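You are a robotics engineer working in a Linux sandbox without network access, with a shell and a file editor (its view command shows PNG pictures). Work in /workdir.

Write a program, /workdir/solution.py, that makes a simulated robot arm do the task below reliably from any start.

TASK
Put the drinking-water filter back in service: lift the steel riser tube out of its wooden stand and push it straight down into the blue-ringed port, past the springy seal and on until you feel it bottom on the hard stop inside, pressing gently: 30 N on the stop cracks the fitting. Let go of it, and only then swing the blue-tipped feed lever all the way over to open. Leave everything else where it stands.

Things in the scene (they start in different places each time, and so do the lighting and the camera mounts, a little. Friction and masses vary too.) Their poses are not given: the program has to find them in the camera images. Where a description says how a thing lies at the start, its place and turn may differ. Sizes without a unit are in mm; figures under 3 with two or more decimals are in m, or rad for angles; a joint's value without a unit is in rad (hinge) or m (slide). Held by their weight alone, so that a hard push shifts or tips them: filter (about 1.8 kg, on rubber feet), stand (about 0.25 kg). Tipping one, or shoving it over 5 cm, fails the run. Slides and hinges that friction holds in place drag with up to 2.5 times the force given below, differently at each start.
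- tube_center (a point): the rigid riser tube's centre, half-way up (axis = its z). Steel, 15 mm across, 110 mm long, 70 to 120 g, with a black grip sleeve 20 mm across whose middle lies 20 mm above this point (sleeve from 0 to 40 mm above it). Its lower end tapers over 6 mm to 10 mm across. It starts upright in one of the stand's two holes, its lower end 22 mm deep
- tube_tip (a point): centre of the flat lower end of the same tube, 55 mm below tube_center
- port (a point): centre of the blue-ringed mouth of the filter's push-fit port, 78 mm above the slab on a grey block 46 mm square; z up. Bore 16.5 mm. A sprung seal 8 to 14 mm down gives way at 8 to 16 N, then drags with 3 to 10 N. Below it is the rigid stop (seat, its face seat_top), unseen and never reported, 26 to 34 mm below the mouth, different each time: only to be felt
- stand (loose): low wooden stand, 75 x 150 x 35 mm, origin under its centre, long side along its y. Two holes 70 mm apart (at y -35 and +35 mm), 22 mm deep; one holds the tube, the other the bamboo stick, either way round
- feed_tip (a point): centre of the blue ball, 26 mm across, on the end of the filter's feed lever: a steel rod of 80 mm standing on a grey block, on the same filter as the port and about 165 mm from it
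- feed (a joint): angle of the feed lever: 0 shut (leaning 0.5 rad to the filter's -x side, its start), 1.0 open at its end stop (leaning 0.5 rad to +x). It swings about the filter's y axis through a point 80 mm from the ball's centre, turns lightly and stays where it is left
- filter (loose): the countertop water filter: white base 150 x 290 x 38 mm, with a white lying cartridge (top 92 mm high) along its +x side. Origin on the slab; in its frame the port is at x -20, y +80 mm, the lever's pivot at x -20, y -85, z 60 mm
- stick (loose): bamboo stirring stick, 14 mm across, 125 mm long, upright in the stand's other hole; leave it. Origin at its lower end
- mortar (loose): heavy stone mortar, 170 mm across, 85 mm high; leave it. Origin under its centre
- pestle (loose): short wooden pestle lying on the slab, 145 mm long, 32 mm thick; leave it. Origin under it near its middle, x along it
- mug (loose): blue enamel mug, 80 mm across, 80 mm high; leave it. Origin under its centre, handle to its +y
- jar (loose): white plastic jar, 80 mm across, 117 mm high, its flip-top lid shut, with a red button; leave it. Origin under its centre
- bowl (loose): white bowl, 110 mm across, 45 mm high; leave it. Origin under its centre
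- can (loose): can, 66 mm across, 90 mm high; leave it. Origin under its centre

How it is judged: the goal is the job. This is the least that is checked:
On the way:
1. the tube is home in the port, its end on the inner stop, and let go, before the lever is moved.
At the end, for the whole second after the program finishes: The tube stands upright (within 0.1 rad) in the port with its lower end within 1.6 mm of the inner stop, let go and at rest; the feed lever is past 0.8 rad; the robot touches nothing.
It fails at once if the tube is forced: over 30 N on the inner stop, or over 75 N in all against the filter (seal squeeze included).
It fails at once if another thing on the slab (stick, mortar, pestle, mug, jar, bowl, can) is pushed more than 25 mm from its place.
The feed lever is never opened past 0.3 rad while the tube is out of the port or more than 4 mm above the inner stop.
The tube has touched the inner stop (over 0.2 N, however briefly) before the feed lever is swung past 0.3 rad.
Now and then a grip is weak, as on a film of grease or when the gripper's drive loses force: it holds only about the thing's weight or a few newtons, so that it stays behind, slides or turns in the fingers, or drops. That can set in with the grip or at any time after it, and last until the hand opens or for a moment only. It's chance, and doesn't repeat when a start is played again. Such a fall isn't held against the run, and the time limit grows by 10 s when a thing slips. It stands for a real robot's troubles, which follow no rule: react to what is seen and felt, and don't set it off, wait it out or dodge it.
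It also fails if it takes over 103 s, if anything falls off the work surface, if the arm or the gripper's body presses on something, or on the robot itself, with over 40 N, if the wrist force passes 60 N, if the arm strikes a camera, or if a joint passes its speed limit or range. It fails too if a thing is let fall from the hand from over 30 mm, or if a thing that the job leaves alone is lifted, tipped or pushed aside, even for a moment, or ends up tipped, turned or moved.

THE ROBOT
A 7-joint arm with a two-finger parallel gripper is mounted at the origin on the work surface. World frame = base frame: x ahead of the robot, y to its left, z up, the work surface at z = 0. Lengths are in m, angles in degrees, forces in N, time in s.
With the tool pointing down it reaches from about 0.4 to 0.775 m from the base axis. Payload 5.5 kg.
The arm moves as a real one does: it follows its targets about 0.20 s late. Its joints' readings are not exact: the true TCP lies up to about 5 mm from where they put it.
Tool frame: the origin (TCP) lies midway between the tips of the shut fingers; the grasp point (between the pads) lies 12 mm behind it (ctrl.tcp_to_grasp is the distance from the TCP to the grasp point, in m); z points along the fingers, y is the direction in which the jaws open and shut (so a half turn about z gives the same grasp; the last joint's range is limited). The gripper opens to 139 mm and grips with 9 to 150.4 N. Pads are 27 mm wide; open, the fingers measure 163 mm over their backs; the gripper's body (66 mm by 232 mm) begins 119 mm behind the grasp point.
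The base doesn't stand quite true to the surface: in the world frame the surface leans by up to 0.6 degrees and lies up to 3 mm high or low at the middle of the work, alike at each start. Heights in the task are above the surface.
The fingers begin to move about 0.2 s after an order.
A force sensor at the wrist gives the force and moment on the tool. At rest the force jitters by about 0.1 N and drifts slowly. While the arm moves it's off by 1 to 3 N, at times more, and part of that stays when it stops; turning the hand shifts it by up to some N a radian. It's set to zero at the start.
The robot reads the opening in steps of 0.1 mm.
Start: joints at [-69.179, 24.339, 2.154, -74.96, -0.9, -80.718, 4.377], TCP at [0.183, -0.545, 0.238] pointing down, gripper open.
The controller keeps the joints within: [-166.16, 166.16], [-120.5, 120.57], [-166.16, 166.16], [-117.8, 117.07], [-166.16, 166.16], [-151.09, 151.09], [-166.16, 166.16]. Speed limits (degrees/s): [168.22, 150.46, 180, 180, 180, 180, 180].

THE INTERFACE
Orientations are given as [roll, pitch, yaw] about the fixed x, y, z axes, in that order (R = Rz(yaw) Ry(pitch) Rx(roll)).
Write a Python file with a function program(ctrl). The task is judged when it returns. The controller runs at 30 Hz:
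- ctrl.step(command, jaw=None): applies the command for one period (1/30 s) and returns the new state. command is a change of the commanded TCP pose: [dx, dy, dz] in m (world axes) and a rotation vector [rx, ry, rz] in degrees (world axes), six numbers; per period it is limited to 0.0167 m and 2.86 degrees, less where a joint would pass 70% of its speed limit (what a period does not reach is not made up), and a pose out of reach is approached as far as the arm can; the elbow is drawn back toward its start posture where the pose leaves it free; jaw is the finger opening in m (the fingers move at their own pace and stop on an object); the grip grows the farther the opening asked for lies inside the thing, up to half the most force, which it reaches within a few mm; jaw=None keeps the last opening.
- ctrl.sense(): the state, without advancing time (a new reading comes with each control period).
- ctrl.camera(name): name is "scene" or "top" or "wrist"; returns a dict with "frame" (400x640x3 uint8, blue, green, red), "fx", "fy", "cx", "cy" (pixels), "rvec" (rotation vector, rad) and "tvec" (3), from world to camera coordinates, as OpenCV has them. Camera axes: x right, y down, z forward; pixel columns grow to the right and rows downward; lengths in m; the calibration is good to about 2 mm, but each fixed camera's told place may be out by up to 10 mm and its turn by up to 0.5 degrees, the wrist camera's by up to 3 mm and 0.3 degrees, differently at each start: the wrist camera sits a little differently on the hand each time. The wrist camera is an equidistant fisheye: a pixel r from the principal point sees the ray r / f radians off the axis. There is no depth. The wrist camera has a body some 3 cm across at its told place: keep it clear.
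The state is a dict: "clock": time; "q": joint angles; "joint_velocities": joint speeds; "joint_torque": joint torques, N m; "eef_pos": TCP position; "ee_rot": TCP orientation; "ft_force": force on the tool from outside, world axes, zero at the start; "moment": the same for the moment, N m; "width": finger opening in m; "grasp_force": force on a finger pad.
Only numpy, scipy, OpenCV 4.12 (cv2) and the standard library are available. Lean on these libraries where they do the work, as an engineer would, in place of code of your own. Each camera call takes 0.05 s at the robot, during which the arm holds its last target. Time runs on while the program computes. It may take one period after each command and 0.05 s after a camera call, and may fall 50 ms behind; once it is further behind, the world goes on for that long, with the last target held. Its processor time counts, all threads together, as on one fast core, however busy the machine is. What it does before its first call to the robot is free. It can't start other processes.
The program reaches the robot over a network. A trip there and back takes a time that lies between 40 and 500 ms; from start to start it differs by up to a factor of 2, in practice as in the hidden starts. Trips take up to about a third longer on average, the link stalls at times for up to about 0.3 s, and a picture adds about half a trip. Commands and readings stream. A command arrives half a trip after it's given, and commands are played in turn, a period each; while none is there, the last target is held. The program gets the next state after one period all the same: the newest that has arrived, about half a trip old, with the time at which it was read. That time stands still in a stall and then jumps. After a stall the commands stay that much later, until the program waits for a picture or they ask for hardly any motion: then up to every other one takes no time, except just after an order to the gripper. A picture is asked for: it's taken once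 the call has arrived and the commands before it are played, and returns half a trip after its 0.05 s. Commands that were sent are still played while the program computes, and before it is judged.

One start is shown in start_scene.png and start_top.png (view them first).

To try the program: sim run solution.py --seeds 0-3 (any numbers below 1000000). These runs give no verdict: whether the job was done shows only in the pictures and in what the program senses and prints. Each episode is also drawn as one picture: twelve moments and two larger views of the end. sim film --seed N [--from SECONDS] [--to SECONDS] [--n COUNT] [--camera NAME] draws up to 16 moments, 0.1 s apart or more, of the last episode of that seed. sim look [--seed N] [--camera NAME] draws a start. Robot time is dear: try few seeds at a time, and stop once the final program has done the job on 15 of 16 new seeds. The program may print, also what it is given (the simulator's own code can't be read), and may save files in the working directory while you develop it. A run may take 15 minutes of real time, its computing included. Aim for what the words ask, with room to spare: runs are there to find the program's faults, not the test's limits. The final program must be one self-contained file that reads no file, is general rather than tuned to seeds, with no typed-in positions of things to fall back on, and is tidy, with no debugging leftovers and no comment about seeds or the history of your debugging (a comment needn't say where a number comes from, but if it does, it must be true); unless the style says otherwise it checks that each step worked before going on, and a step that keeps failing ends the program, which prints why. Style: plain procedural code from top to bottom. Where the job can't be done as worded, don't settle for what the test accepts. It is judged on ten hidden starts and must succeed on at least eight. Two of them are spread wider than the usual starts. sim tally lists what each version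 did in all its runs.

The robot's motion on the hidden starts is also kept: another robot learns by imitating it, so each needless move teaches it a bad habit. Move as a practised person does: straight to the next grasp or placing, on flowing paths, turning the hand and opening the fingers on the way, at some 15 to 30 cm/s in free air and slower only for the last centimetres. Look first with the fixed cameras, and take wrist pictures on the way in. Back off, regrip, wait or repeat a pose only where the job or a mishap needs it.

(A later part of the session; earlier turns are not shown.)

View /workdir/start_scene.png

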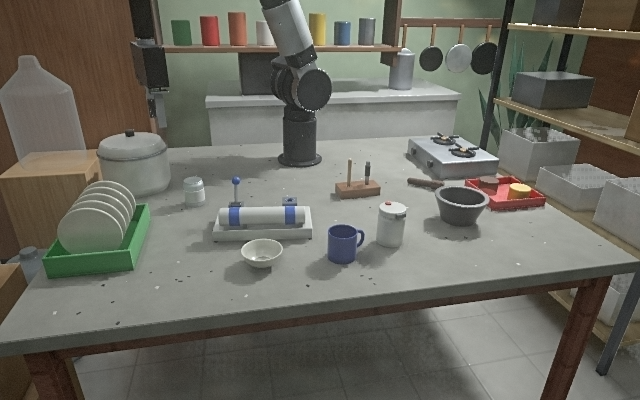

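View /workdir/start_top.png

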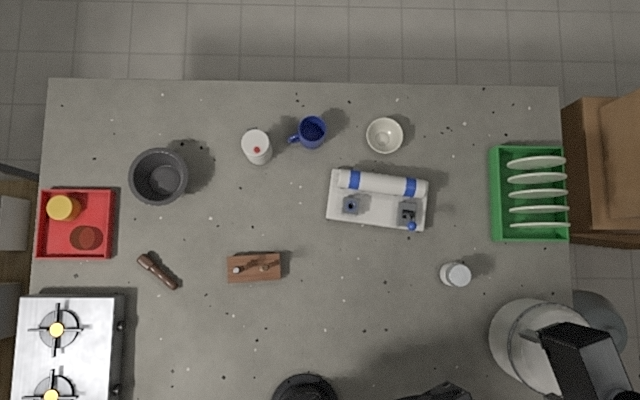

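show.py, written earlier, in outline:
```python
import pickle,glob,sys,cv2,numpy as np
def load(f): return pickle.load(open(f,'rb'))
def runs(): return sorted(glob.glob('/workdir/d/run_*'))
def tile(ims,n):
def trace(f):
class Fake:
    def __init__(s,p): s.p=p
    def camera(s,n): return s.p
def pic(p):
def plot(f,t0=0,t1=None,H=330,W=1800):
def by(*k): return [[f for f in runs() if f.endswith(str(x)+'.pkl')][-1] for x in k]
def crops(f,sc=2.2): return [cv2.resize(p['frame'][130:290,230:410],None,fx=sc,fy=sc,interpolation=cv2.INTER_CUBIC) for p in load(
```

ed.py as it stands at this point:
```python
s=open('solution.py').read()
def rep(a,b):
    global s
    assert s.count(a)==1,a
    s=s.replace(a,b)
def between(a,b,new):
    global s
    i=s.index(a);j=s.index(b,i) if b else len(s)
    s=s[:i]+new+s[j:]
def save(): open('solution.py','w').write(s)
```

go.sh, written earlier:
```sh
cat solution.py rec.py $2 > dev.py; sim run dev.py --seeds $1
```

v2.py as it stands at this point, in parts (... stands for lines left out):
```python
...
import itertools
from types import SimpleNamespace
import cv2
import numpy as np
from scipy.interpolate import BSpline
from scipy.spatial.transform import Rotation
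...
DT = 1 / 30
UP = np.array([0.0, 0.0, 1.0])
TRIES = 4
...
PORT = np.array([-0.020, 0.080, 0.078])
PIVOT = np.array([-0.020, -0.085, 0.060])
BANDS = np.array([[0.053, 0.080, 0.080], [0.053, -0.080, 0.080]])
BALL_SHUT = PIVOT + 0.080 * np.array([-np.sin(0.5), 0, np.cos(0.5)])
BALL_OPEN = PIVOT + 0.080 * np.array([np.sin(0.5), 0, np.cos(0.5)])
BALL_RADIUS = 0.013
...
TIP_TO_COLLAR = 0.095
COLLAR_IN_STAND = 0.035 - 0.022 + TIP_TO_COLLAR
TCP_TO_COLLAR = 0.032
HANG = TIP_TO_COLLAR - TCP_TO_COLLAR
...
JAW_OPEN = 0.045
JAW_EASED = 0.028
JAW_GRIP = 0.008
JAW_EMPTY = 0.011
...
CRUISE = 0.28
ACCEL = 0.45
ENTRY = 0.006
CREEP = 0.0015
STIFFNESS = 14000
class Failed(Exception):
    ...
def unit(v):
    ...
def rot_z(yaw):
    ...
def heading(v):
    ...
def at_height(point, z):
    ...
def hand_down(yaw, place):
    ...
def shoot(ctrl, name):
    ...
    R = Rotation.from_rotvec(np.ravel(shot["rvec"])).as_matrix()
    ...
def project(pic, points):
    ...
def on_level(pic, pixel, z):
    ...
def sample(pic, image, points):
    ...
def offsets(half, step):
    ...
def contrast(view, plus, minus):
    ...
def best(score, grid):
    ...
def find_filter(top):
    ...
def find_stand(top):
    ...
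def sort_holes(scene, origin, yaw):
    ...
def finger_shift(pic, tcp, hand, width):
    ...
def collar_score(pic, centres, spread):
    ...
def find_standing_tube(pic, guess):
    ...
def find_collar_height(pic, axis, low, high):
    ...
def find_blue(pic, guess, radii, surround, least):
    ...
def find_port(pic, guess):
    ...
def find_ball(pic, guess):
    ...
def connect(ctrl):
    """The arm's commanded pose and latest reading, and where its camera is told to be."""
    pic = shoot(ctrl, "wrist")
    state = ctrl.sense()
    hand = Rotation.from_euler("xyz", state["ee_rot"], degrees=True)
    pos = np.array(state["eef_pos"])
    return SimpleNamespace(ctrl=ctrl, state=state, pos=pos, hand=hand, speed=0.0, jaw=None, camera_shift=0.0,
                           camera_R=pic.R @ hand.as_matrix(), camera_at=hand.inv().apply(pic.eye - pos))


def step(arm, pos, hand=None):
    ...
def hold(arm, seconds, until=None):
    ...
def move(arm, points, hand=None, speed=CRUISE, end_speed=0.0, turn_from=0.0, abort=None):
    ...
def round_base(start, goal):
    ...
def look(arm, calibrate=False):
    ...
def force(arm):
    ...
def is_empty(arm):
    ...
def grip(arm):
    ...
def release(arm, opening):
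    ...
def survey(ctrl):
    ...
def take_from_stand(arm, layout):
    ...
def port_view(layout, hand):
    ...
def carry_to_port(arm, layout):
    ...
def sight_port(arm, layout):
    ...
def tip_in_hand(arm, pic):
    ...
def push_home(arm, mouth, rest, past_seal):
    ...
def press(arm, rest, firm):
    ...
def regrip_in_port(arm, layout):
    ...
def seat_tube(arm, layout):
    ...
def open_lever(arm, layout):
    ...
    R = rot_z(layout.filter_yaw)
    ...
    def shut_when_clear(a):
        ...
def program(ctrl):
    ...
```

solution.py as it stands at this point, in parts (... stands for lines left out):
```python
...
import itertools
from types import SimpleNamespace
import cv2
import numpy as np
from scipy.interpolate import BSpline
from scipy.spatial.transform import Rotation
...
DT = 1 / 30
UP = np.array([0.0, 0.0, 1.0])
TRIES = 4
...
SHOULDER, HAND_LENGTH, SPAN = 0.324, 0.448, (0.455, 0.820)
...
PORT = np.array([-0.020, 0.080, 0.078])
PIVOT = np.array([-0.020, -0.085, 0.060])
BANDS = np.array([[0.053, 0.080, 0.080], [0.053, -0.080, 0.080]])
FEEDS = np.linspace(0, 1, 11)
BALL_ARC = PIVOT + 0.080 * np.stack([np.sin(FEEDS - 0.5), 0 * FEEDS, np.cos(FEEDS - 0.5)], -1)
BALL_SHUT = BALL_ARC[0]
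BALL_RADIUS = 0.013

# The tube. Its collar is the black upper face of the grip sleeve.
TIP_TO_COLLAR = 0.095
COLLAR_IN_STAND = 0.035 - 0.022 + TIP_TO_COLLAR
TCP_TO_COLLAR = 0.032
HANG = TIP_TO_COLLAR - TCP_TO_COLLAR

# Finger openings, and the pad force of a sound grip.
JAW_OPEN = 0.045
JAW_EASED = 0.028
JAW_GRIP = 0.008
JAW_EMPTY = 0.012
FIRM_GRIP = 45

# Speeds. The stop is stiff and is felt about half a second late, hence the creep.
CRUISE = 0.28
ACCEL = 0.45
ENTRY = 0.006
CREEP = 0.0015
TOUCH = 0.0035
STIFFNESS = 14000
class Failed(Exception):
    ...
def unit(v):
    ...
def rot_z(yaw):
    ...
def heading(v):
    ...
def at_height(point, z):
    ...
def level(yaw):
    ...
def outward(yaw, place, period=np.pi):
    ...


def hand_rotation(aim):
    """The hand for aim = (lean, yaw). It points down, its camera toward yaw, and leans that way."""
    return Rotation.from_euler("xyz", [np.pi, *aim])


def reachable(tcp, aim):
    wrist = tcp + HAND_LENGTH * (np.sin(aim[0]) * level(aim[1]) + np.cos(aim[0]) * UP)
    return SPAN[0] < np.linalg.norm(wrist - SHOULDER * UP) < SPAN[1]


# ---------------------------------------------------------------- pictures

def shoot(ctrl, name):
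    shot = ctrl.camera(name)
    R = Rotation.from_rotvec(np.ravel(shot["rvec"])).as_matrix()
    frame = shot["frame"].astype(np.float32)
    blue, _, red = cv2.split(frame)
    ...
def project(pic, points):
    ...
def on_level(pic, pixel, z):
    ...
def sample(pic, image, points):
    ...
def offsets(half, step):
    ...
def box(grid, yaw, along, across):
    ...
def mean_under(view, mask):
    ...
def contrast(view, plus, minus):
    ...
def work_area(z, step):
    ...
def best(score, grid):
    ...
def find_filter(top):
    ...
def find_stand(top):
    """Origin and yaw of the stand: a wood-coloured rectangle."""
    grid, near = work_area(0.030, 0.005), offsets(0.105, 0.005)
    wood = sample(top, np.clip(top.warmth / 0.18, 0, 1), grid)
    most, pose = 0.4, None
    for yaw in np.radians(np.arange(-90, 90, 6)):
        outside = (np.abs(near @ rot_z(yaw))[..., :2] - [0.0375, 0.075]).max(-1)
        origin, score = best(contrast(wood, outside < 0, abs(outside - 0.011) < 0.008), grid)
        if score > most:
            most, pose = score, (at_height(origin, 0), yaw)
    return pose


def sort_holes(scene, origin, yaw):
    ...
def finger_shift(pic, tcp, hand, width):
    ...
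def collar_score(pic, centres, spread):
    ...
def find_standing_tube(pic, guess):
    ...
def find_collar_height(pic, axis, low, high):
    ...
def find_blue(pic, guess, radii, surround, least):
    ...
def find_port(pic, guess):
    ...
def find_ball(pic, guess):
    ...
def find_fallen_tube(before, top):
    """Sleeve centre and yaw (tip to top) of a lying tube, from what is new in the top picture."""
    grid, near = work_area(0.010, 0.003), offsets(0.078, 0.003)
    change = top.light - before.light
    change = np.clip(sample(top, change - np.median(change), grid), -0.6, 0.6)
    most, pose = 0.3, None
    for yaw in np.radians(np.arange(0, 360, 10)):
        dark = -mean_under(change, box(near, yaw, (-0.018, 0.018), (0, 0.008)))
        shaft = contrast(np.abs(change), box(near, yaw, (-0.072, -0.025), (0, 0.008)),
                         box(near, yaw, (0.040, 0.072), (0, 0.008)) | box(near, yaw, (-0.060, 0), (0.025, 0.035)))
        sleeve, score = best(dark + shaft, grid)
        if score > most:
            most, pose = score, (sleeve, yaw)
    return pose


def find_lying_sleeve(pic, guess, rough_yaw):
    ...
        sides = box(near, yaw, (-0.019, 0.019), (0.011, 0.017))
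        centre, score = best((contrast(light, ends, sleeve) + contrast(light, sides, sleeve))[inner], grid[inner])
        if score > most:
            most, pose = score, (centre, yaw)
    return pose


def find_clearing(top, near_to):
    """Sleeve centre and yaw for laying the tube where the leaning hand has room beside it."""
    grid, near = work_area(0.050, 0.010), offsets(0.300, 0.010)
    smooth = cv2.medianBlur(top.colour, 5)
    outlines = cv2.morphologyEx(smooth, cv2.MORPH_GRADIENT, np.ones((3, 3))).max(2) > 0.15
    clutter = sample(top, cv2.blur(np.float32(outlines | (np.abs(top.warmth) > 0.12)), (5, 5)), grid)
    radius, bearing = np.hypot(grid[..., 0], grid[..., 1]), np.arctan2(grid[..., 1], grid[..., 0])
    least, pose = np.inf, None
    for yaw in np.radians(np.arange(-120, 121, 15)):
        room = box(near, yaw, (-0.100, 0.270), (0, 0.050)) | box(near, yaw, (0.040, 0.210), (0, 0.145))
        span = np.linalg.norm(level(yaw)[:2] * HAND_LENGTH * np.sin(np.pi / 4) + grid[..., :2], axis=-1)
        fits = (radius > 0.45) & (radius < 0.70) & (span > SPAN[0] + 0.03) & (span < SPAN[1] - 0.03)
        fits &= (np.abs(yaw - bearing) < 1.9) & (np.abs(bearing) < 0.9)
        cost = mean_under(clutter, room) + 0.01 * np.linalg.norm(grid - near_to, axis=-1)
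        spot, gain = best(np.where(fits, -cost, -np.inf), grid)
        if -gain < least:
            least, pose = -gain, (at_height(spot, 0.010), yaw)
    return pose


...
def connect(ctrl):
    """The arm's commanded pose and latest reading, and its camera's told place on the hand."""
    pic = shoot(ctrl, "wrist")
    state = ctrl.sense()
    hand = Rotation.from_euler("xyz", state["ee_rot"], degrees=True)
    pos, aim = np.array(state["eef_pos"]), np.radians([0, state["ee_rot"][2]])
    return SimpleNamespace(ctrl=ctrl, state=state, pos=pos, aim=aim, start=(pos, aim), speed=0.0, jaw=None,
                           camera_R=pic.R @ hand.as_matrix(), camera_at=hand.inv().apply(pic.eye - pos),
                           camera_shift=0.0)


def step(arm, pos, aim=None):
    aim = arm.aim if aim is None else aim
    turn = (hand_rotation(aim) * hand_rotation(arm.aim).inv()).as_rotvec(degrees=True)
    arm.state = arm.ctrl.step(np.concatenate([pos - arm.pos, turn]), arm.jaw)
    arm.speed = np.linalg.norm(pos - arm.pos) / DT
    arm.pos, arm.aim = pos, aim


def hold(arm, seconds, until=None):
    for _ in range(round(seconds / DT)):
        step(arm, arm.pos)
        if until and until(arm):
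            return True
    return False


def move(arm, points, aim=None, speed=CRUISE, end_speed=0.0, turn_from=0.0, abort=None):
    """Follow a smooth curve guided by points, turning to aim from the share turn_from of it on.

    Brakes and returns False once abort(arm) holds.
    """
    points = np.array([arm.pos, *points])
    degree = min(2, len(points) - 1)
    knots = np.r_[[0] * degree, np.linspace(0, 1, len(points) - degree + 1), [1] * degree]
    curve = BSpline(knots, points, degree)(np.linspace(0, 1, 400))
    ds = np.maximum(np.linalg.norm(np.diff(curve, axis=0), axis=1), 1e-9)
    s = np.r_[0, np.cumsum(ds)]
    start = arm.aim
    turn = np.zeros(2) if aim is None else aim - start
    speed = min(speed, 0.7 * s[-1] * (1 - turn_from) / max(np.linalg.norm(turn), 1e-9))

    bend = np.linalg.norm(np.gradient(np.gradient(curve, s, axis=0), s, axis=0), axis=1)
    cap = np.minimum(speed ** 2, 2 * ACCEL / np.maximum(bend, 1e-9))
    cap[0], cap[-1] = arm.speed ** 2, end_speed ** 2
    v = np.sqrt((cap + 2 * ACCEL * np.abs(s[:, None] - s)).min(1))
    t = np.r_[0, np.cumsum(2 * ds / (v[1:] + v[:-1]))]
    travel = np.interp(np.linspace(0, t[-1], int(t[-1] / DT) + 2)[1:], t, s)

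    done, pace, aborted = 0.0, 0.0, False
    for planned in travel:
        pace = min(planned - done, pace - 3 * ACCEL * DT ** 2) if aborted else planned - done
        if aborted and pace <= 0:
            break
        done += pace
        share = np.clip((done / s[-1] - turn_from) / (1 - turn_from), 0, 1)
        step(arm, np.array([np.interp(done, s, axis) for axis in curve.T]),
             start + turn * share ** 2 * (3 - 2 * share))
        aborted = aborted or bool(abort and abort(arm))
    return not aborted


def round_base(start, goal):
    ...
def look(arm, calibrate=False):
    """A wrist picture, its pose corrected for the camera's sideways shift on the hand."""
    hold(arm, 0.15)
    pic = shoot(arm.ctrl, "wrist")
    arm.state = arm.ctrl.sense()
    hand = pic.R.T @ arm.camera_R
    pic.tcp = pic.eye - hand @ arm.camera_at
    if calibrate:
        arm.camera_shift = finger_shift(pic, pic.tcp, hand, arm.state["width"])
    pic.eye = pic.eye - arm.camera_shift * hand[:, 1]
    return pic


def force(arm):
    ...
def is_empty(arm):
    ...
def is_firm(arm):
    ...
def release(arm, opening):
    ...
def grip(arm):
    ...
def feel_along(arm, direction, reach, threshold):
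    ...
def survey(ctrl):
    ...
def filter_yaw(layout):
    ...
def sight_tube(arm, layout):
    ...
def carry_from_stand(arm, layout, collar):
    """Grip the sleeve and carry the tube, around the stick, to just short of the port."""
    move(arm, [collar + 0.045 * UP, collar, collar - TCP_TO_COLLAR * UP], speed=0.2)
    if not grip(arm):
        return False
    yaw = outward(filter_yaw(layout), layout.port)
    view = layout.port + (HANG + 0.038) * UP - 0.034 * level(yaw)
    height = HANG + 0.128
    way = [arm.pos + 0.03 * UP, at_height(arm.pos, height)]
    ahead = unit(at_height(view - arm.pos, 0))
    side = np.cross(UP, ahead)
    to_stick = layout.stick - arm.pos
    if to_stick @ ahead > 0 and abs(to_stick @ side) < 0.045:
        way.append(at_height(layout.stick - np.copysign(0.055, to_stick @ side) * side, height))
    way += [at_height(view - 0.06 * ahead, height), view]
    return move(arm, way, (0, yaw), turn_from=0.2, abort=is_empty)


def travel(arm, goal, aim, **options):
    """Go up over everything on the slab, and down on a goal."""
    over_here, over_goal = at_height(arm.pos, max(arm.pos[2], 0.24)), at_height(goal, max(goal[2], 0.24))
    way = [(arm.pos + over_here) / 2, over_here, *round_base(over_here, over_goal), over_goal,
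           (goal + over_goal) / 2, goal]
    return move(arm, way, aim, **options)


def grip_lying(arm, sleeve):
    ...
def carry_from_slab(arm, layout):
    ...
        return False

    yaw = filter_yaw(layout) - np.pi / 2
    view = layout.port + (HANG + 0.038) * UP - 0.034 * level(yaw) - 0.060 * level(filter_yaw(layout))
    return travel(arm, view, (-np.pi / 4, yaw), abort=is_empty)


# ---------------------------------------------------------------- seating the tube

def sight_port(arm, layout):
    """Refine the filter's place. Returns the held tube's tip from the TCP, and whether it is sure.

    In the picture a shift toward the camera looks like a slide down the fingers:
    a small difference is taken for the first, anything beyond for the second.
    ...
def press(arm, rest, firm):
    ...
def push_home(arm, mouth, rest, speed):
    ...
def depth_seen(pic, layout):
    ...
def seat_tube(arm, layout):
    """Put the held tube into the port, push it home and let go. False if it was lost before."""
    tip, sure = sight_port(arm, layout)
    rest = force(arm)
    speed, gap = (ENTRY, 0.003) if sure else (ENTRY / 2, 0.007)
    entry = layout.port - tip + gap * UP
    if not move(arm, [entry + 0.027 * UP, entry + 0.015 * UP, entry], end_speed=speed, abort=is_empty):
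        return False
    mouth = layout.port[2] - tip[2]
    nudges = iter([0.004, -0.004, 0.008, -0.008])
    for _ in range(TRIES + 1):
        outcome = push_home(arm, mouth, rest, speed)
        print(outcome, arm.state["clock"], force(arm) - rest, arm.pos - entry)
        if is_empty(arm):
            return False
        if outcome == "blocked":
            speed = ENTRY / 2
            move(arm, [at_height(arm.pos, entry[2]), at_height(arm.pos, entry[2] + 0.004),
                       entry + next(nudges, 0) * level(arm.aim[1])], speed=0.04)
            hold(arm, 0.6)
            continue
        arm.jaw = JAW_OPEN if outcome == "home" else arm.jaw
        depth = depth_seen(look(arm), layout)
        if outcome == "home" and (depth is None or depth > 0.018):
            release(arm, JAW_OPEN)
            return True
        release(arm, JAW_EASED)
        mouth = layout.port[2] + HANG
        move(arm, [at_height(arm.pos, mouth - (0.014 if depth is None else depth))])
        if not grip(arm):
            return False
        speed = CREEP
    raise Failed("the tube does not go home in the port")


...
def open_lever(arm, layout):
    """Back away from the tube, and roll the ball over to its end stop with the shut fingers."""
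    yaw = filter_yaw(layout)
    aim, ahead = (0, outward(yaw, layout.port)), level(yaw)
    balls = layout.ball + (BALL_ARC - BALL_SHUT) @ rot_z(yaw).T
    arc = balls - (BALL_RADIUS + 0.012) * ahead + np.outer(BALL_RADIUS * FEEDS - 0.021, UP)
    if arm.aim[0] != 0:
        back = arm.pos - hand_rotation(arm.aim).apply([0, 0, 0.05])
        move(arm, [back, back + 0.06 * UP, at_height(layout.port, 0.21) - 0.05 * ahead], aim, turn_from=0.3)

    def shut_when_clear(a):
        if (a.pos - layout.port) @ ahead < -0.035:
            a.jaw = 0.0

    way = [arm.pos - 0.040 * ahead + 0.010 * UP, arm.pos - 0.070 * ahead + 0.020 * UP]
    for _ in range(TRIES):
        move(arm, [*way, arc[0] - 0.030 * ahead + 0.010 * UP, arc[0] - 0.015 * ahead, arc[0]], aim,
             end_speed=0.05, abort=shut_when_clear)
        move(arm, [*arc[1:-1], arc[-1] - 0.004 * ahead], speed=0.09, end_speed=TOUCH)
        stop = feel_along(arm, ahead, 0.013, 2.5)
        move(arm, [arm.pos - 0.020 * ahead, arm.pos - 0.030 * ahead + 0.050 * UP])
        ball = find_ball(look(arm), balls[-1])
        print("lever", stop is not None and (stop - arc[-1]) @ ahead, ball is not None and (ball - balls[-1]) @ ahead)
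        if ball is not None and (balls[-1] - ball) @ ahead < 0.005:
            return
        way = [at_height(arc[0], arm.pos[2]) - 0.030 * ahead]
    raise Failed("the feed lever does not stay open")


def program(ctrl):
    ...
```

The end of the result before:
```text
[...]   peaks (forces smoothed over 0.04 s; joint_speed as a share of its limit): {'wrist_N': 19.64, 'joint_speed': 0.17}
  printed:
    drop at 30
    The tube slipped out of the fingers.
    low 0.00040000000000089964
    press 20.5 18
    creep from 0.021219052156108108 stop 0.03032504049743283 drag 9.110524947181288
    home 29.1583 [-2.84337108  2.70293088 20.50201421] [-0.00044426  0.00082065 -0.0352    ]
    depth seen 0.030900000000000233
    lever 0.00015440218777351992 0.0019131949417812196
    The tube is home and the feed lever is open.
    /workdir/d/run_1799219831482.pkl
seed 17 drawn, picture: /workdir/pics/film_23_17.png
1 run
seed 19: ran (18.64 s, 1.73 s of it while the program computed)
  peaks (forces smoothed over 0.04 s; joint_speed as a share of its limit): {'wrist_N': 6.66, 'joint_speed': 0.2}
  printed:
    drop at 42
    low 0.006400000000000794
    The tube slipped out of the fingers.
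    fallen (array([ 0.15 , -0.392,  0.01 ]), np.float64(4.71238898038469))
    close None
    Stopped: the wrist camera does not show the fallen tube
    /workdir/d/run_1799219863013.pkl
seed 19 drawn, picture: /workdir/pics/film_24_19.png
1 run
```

```bash
cd /workdir; python3 -c "
from show import *
f=runs()[-1];P=load(f)['pics'];print([p['name'] for p in P])
T=[p['frame'] for p in P if p['name']=='top']
cv2.imwrite('m.png',np.vstack([tile([T[0],T[1],np.uint8(np.clip(128+2*(T[1].astype(int)-T[0]),0,255))]+[p['frame'] for p in P if p['name']=='wrist'][-3:],3),plot(f,W=1920),plot(runs()[-2],W=1920)]))"
```

View /workdir/m.png

```text
['top', 'scene', 'wrist', 'wrist', 'wrist', 'top', 'wrist']
```

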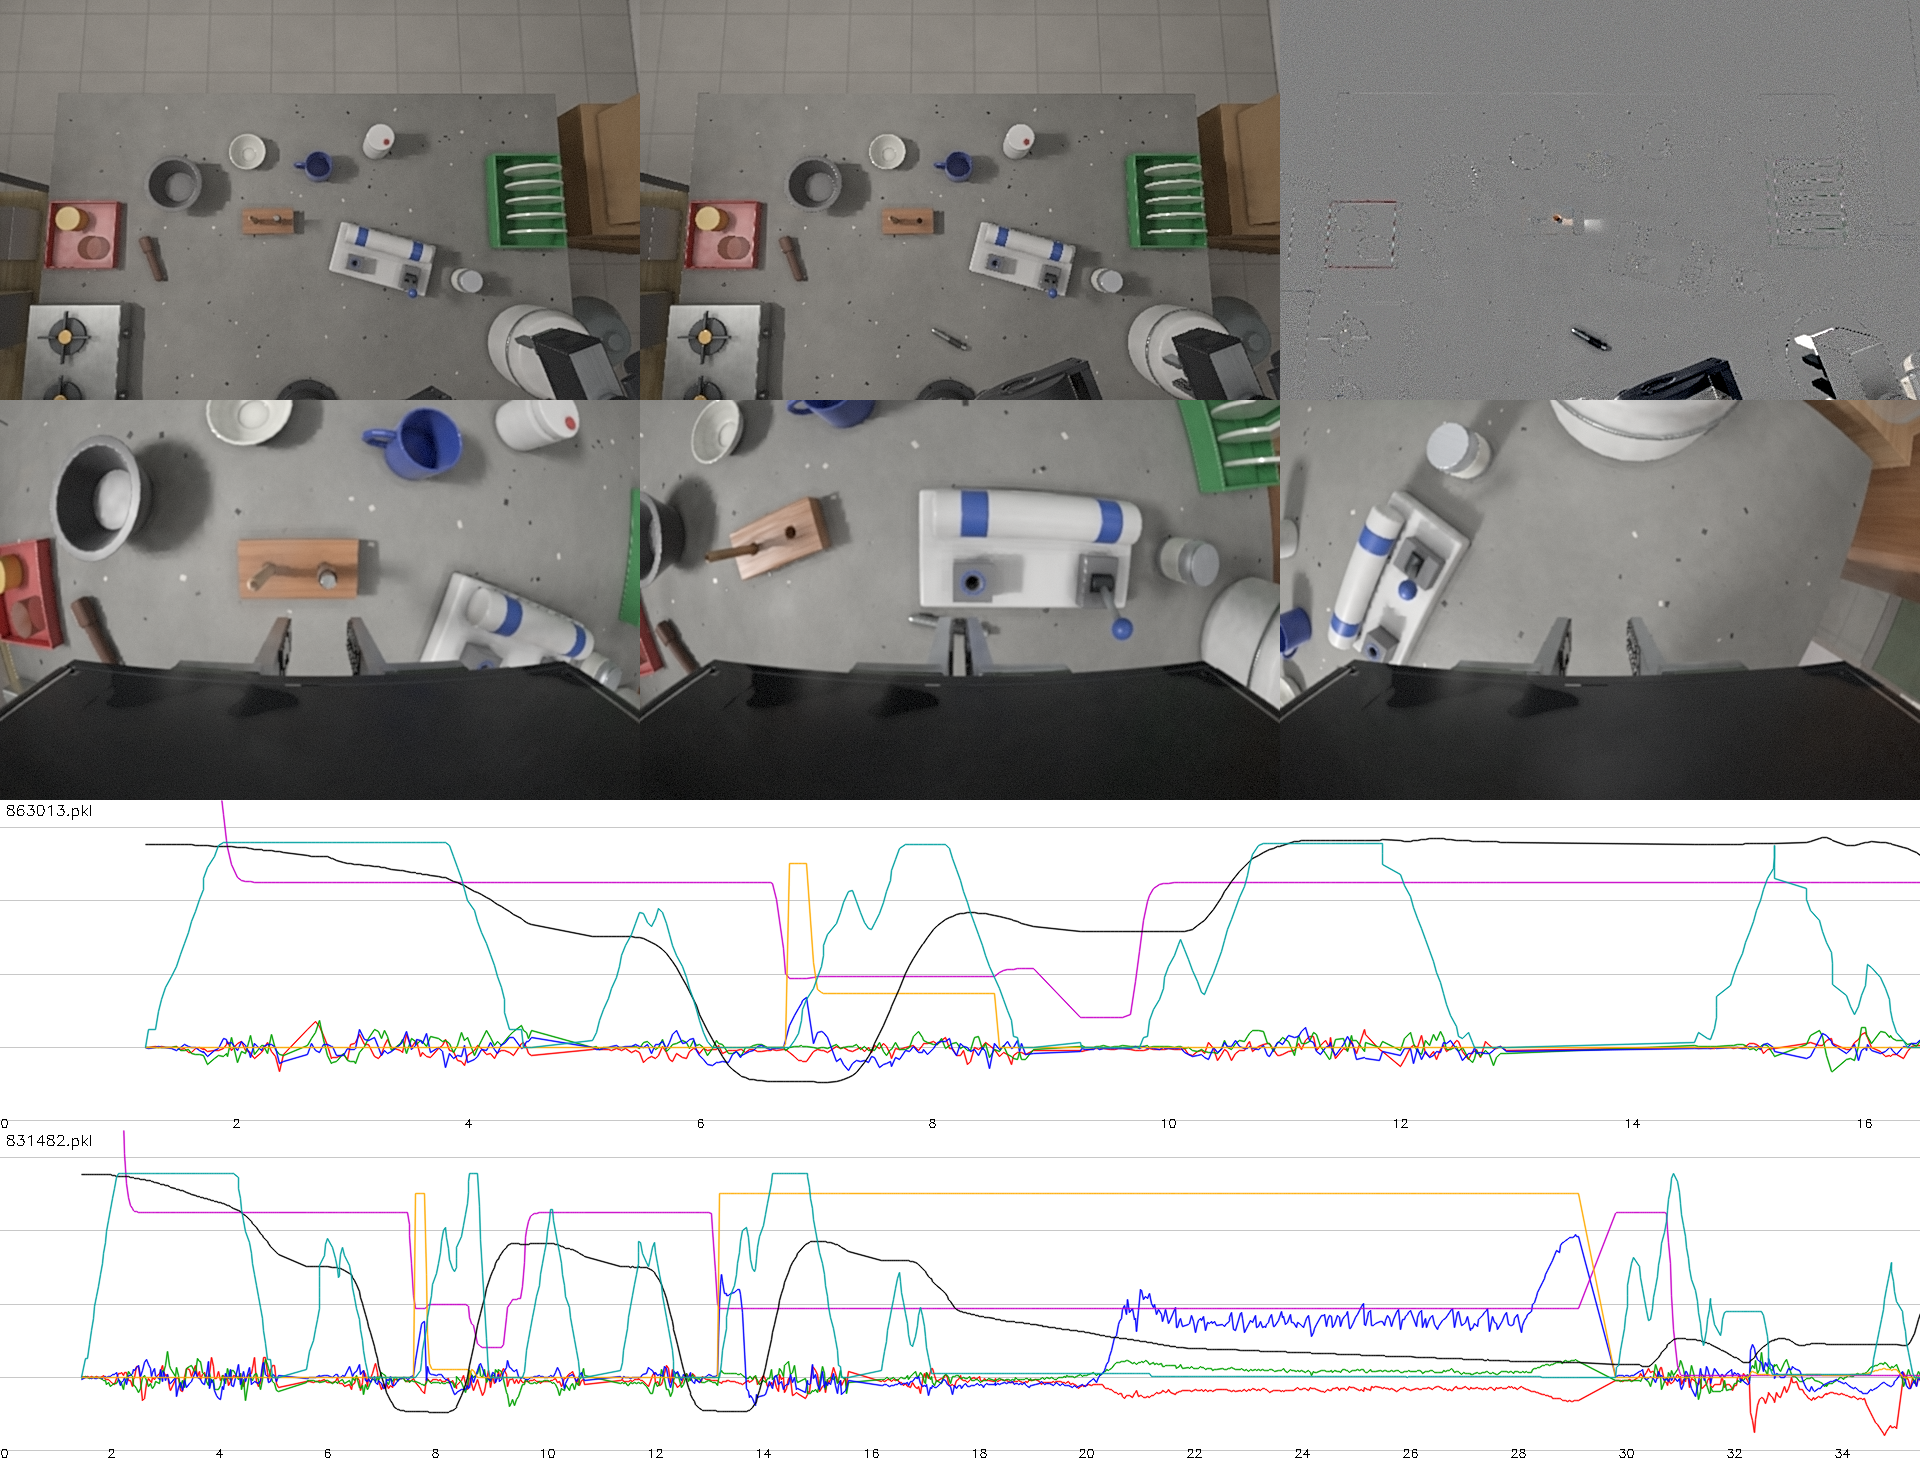

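```bash
cd /workdir; python3 - <<'E'
from ed import *
between("def reachable","# ---------------------------------------------------------------- pictures",'''def reachable(tcp, aim):
    wrist = tcp - hand_rotation(aim).apply([0, 0, HAND_LENGTH])
    span = np.linalg.norm(wrist - SHOULDER * UP, axis=-1)
    return (span > SPAN[0]) & (span < SPAN[1])


''')
rep("offsets(0.078, 0.003)","offsets(0.099, 0.003)")
between("        dark = -mean_under(change","        if score > most",'''        dark = -mean_under(change, box(near, yaw, (-0.018, 0.018), (0, 0.008)))
        shaft = mean_under(np.abs(change), box(near, yaw, (-0.072, -0.025), (0, 0.008)))
        around = box(near, yaw, (-0.090, 0.075), (0, 0.040)) & ~box(near, yaw, (-0.090, 0.040), (0, 0.022))
        sleeve, score = best(dark + shaft - 3 * mean_under(np.abs(change), around), grid)
''')
rep("most, pose = 0.3, None","most, pose = 0.2, None")
rep("def find_clearing(top, near_to):","def find_clearing(top, near_to, lean):")
rep('''where the leaning hand has room beside it."""''','''where the hand has room to lean over from lean to TILT."""''')
rep("    radius, bearing = np.hypot(grid[..., 0], grid[..., 1]), np.arctan2(grid[..., 1], grid[..., 0])\n","    spots, bearing = grid - 0.050 * UP, np.arctan2(grid[..., 1], grid[..., 0])\n")
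between("        span = np.linalg.norm(level(yaw)","        cost =",'''        fits = (np.abs(yaw - bearing) < 1.9) & (np.abs(bearing) < 0.9)
        for angle in (lean, TILT):
            fits &= reachable(spots, (angle, yaw)) & reachable(spots + 0.15 * UP, (angle, yaw))
''')
rep("HANG = TIP_TO_COLLAR - TCP_TO_COLLAR\n","HANG = TIP_TO_COLLAR - TCP_TO_COLLAR\n\n# A lying tube is gripped with the hand leaning by TILT, and is upright at -TILT.\nTILT = np.pi / 4\n")
rep("pos=pos, aim=aim, start=(pos, aim), speed=0.0, jaw=None,\n                           camera_R","pos=pos, aim=aim, hand=hand, start=(pos, aim),\n                           speed=0.0, jaw=None, camera_shift=0.0,\n                           camera_R")
rep("""pic.eye - pos),
                           camera_shift=0.0)""","pic.eye - pos))")
rep("    turn = (hand_rotation(aim) * hand_rotation(arm.aim).inv())","    hand = hand_rotation(aim)\n    turn = (hand * arm.hand.inv())")
rep("arm.pos, arm.aim = pos, aim","arm.pos, arm.aim, arm.hand = pos, aim, hand")
rep("turn_from=0.0, abort","turning=(0, 1), abort")
rep("turning to aim from the share turn_from of it on.","turning to aim over the given share of it.")
rep("(1 - turn_from) / max","(turning[1] - turning[0]) / max")
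rep("np.clip((done / s[-1] - turn_from) / (1 - turn_from), 0, 1)","np.interp(done / s[-1], turning, [0, 1])")
rep("turn_from=0.2,","turning=(0.2, 1),")
rep("turn_from=0.3)","turning=(0.3, 1))")
rep("""    arm.state = arm.ctrl.sense()
""","""    arm.state = arm.ctrl.sense()
    if np.linalg.norm(arm.state["eef_pos"] - arm.pos) > 0.004:  # motion lost at the edge of reach
        hold(arm, 0.5)
        arm.pos = np.array(arm.state["eef_pos"])
        arm.hand = Rotation.from_euler("xyz", arm.state["ee_rot"], degrees=True)
        print("resync")
""")
rep("""    move(arm, [collar + 0.045 * UP, collar, collar - TCP_TO_COLLAR * UP], speed=0.2)
    if not grip(arm):
        return False
""","""    grasp = collar - TCP_TO_COLLAR * UP
    move(arm, [collar + 0.045 * UP, collar, grasp], speed=0.2)
    for _ in range(TRIES):
        if not grip(arm):
            return False
        if move(arm, [grasp + 0.015 * UP], speed=0.04, end_speed=0.04, abort=lambda a: not is_firm(a)):
            break
        print("weak in stand")
        release(arm, JAW_EASED)
        move(arm, [grasp])
    else:
        raise Failed("the grip keeps weakening as the tube is lifted")
""")
rep("way = [arm.pos + 0.03 * UP,","way = [arm.pos + 0.02 * UP,")
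between("def travel","# ---------------------------------------------------------------- seating",'''def travel(arm, goal, aim, abort=None):
    """Go up over everything on the slab, turning up there, and down on a goal."""
    over_here, over_goal = at_height(arm.pos, 0.24), at_height(goal, 0.24)
    way = [(arm.pos + over_here) / 2, over_here, *round_base(over_here, over_goal), over_goal,
           (goal + over_goal) / 2, goal]
    rise, fall = 0.24 - arm.pos[2], 0.24 - goal[2]
    length = rise + np.linalg.norm(over_goal - over_here) + fall
    return move(arm, way, aim, turning=(0.5 * rise / length, 1 - 0.6 * fall / length), abort=abort)


def lying_aim(sleeve, yaw):
    """The most upright hand that reaches a lying tube with its camera toward the tube's top."""
    yaw = heading(sleeve) + np.clip(outward(yaw, sleeve, 2 * np.pi) - heading(sleeve), -2.55, 2.55)
    for lean in TILT * np.array([0, 1, -1, 2, 3]) / 3:
        if reachable(sleeve, (lean, yaw)):
            return lean, yaw
    raise Failed("the fallen tube is out of reach")


def grip_lying(arm, sleeve, aim):
    """Feel for the surface beside the lying sleeve and grip just above it."""
    above = sleeve + np.sin(aim[0]) * -0.017 * level(aim[1]) + 0.009 * abs(np.sin(aim[0])) * UP
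    move(arm, [above + 0.025 * UP, above + 0.010 * UP, above], aim, speed=0.15, end_speed=TOUCH, turning=(0, 0.8))
    surface = feel_along(arm, -UP, 0.025, 3)
    print("surface", surface, above)
    if surface is None:
        return False
    move(arm, [at_height(arm.pos, surface[2] + 0.0015)])
    return grip(arm)


def carry_from_slab(arm, layout):
    """Find the fallen tube, stand it up in the hand, and carry it to just short of the port."""
    travel(arm, *arm.start)
    hold(arm, 0.3)
    pose = find_fallen_tube(layout.top, shoot(arm.ctrl, "top"))
    print("fallen", pose)
    if pose is None:
        raise Failed("the tube is lost from sight")
    sleeve, yaw = pose
    if np.all(np.abs((sleeve - layout.filter[0]) @ rot_z(layout.filter[1]))[:2] < [0.070, 0.140]):
        sleeve = sleeve + 0.038 * UP
    aim = lying_aim(sleeve, yaw)
    travel(arm, sleeve - hand_rotation(aim).apply([0.030, 0, 0.160]), aim)
    pose = find_lying_sleeve(look(arm), sleeve, yaw)
    print("close", pose, aim)
    if pose is None:
        return False
    sleeve, (lean, yaw) = pose[0], lying_aim(*pose)
    if not grip_lying(arm, sleeve, (lean, yaw)):
        return False

    if lean < TILT - 0.01:
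        spot, yaw = find_clearing(layout.top, sleeve, lean)
        print("clearing", spot, yaw, arm.state["clock"])
        offset = rot_z(yaw - arm.aim[1]) @ (arm.pos - sleeve)
        if not travel(arm, spot + offset + 0.005 * UP, (lean, yaw), abort=is_empty):
            return False
        release(arm, 0.034)
        move(arm, [spot + 0.030 * UP], (TILT, yaw))
        if not grip_lying(arm, spot, (TILT, yaw)):
            return False

    yaw = filter_yaw(layout) - np.pi / 2
    view = layout.port + (HANG + 0.038) * UP - 0.034 * level(yaw) - 0.060 * level(filter_yaw(layout))
    return travel(arm, view, (-TILT, yaw), abort=is_empty)


''')
rep("hand_rotation(arm.aim).apply([0, 0, 0.05])","arm.hand.apply([0, 0, 0.05])")
rep("""    tip, sure = sight_port(arm, layout)
""","""    tip, sure = sight_port(arm, layout)
    if is_empty(arm):
        return False
""")
save()
E
python3 -c "
from show import *
import solution as S
T=[pic(p) for p in load(runs()[-1])['pics'] if p['name']=='top'];r=S.find_fallen_tube(*T);print(r,S.lying_aim(*r),S.find_clearing(T[0],r[0],0))"
sed -i 's/^LO,HI=.*/LO,HI=40,52/' inj.py; sh go.sh 17 inj.py
```

```text
(array([ 0.15 , -0.392,  0.01 ]), np.float64(4.71238898038469)) (np.float64(0.2617993877991494), np.float64(-1.5707963267948966)) (array([0.43, 0.12, 0.01]), np.float64(2.0943951023931953))
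seed 17: ran (36.73 s, 0.37 s of it while the program computed)
  peaks (forces smoothed over 0.04 s; joint_speed as a share of its limit): {'wrist_N': 20.72, 'joint_speed': 0.17}
  printed:
    drop at 47
    weak in stand
    weak in stand
    low 0.0025000000000008626
    press 21.4 18
    creep from 0.02156757157832167 stop 0.03090272744198322 drag 9.154465381233111
    home 28.2667 [-2.97578904  2.33112709 21.43346182] [-0.00066205  0.00109586 -0.03585   ]
    depth seen 0.033600000000000185
    lever 0.00012194275048030315 0.0019131949417812196
    The tube is home and the feed lever is open.
    /workdir/d/run_1799219991265.pkl
seed 17 drawn, picture: /workdir/pics/film_25_17.png
1 run
```

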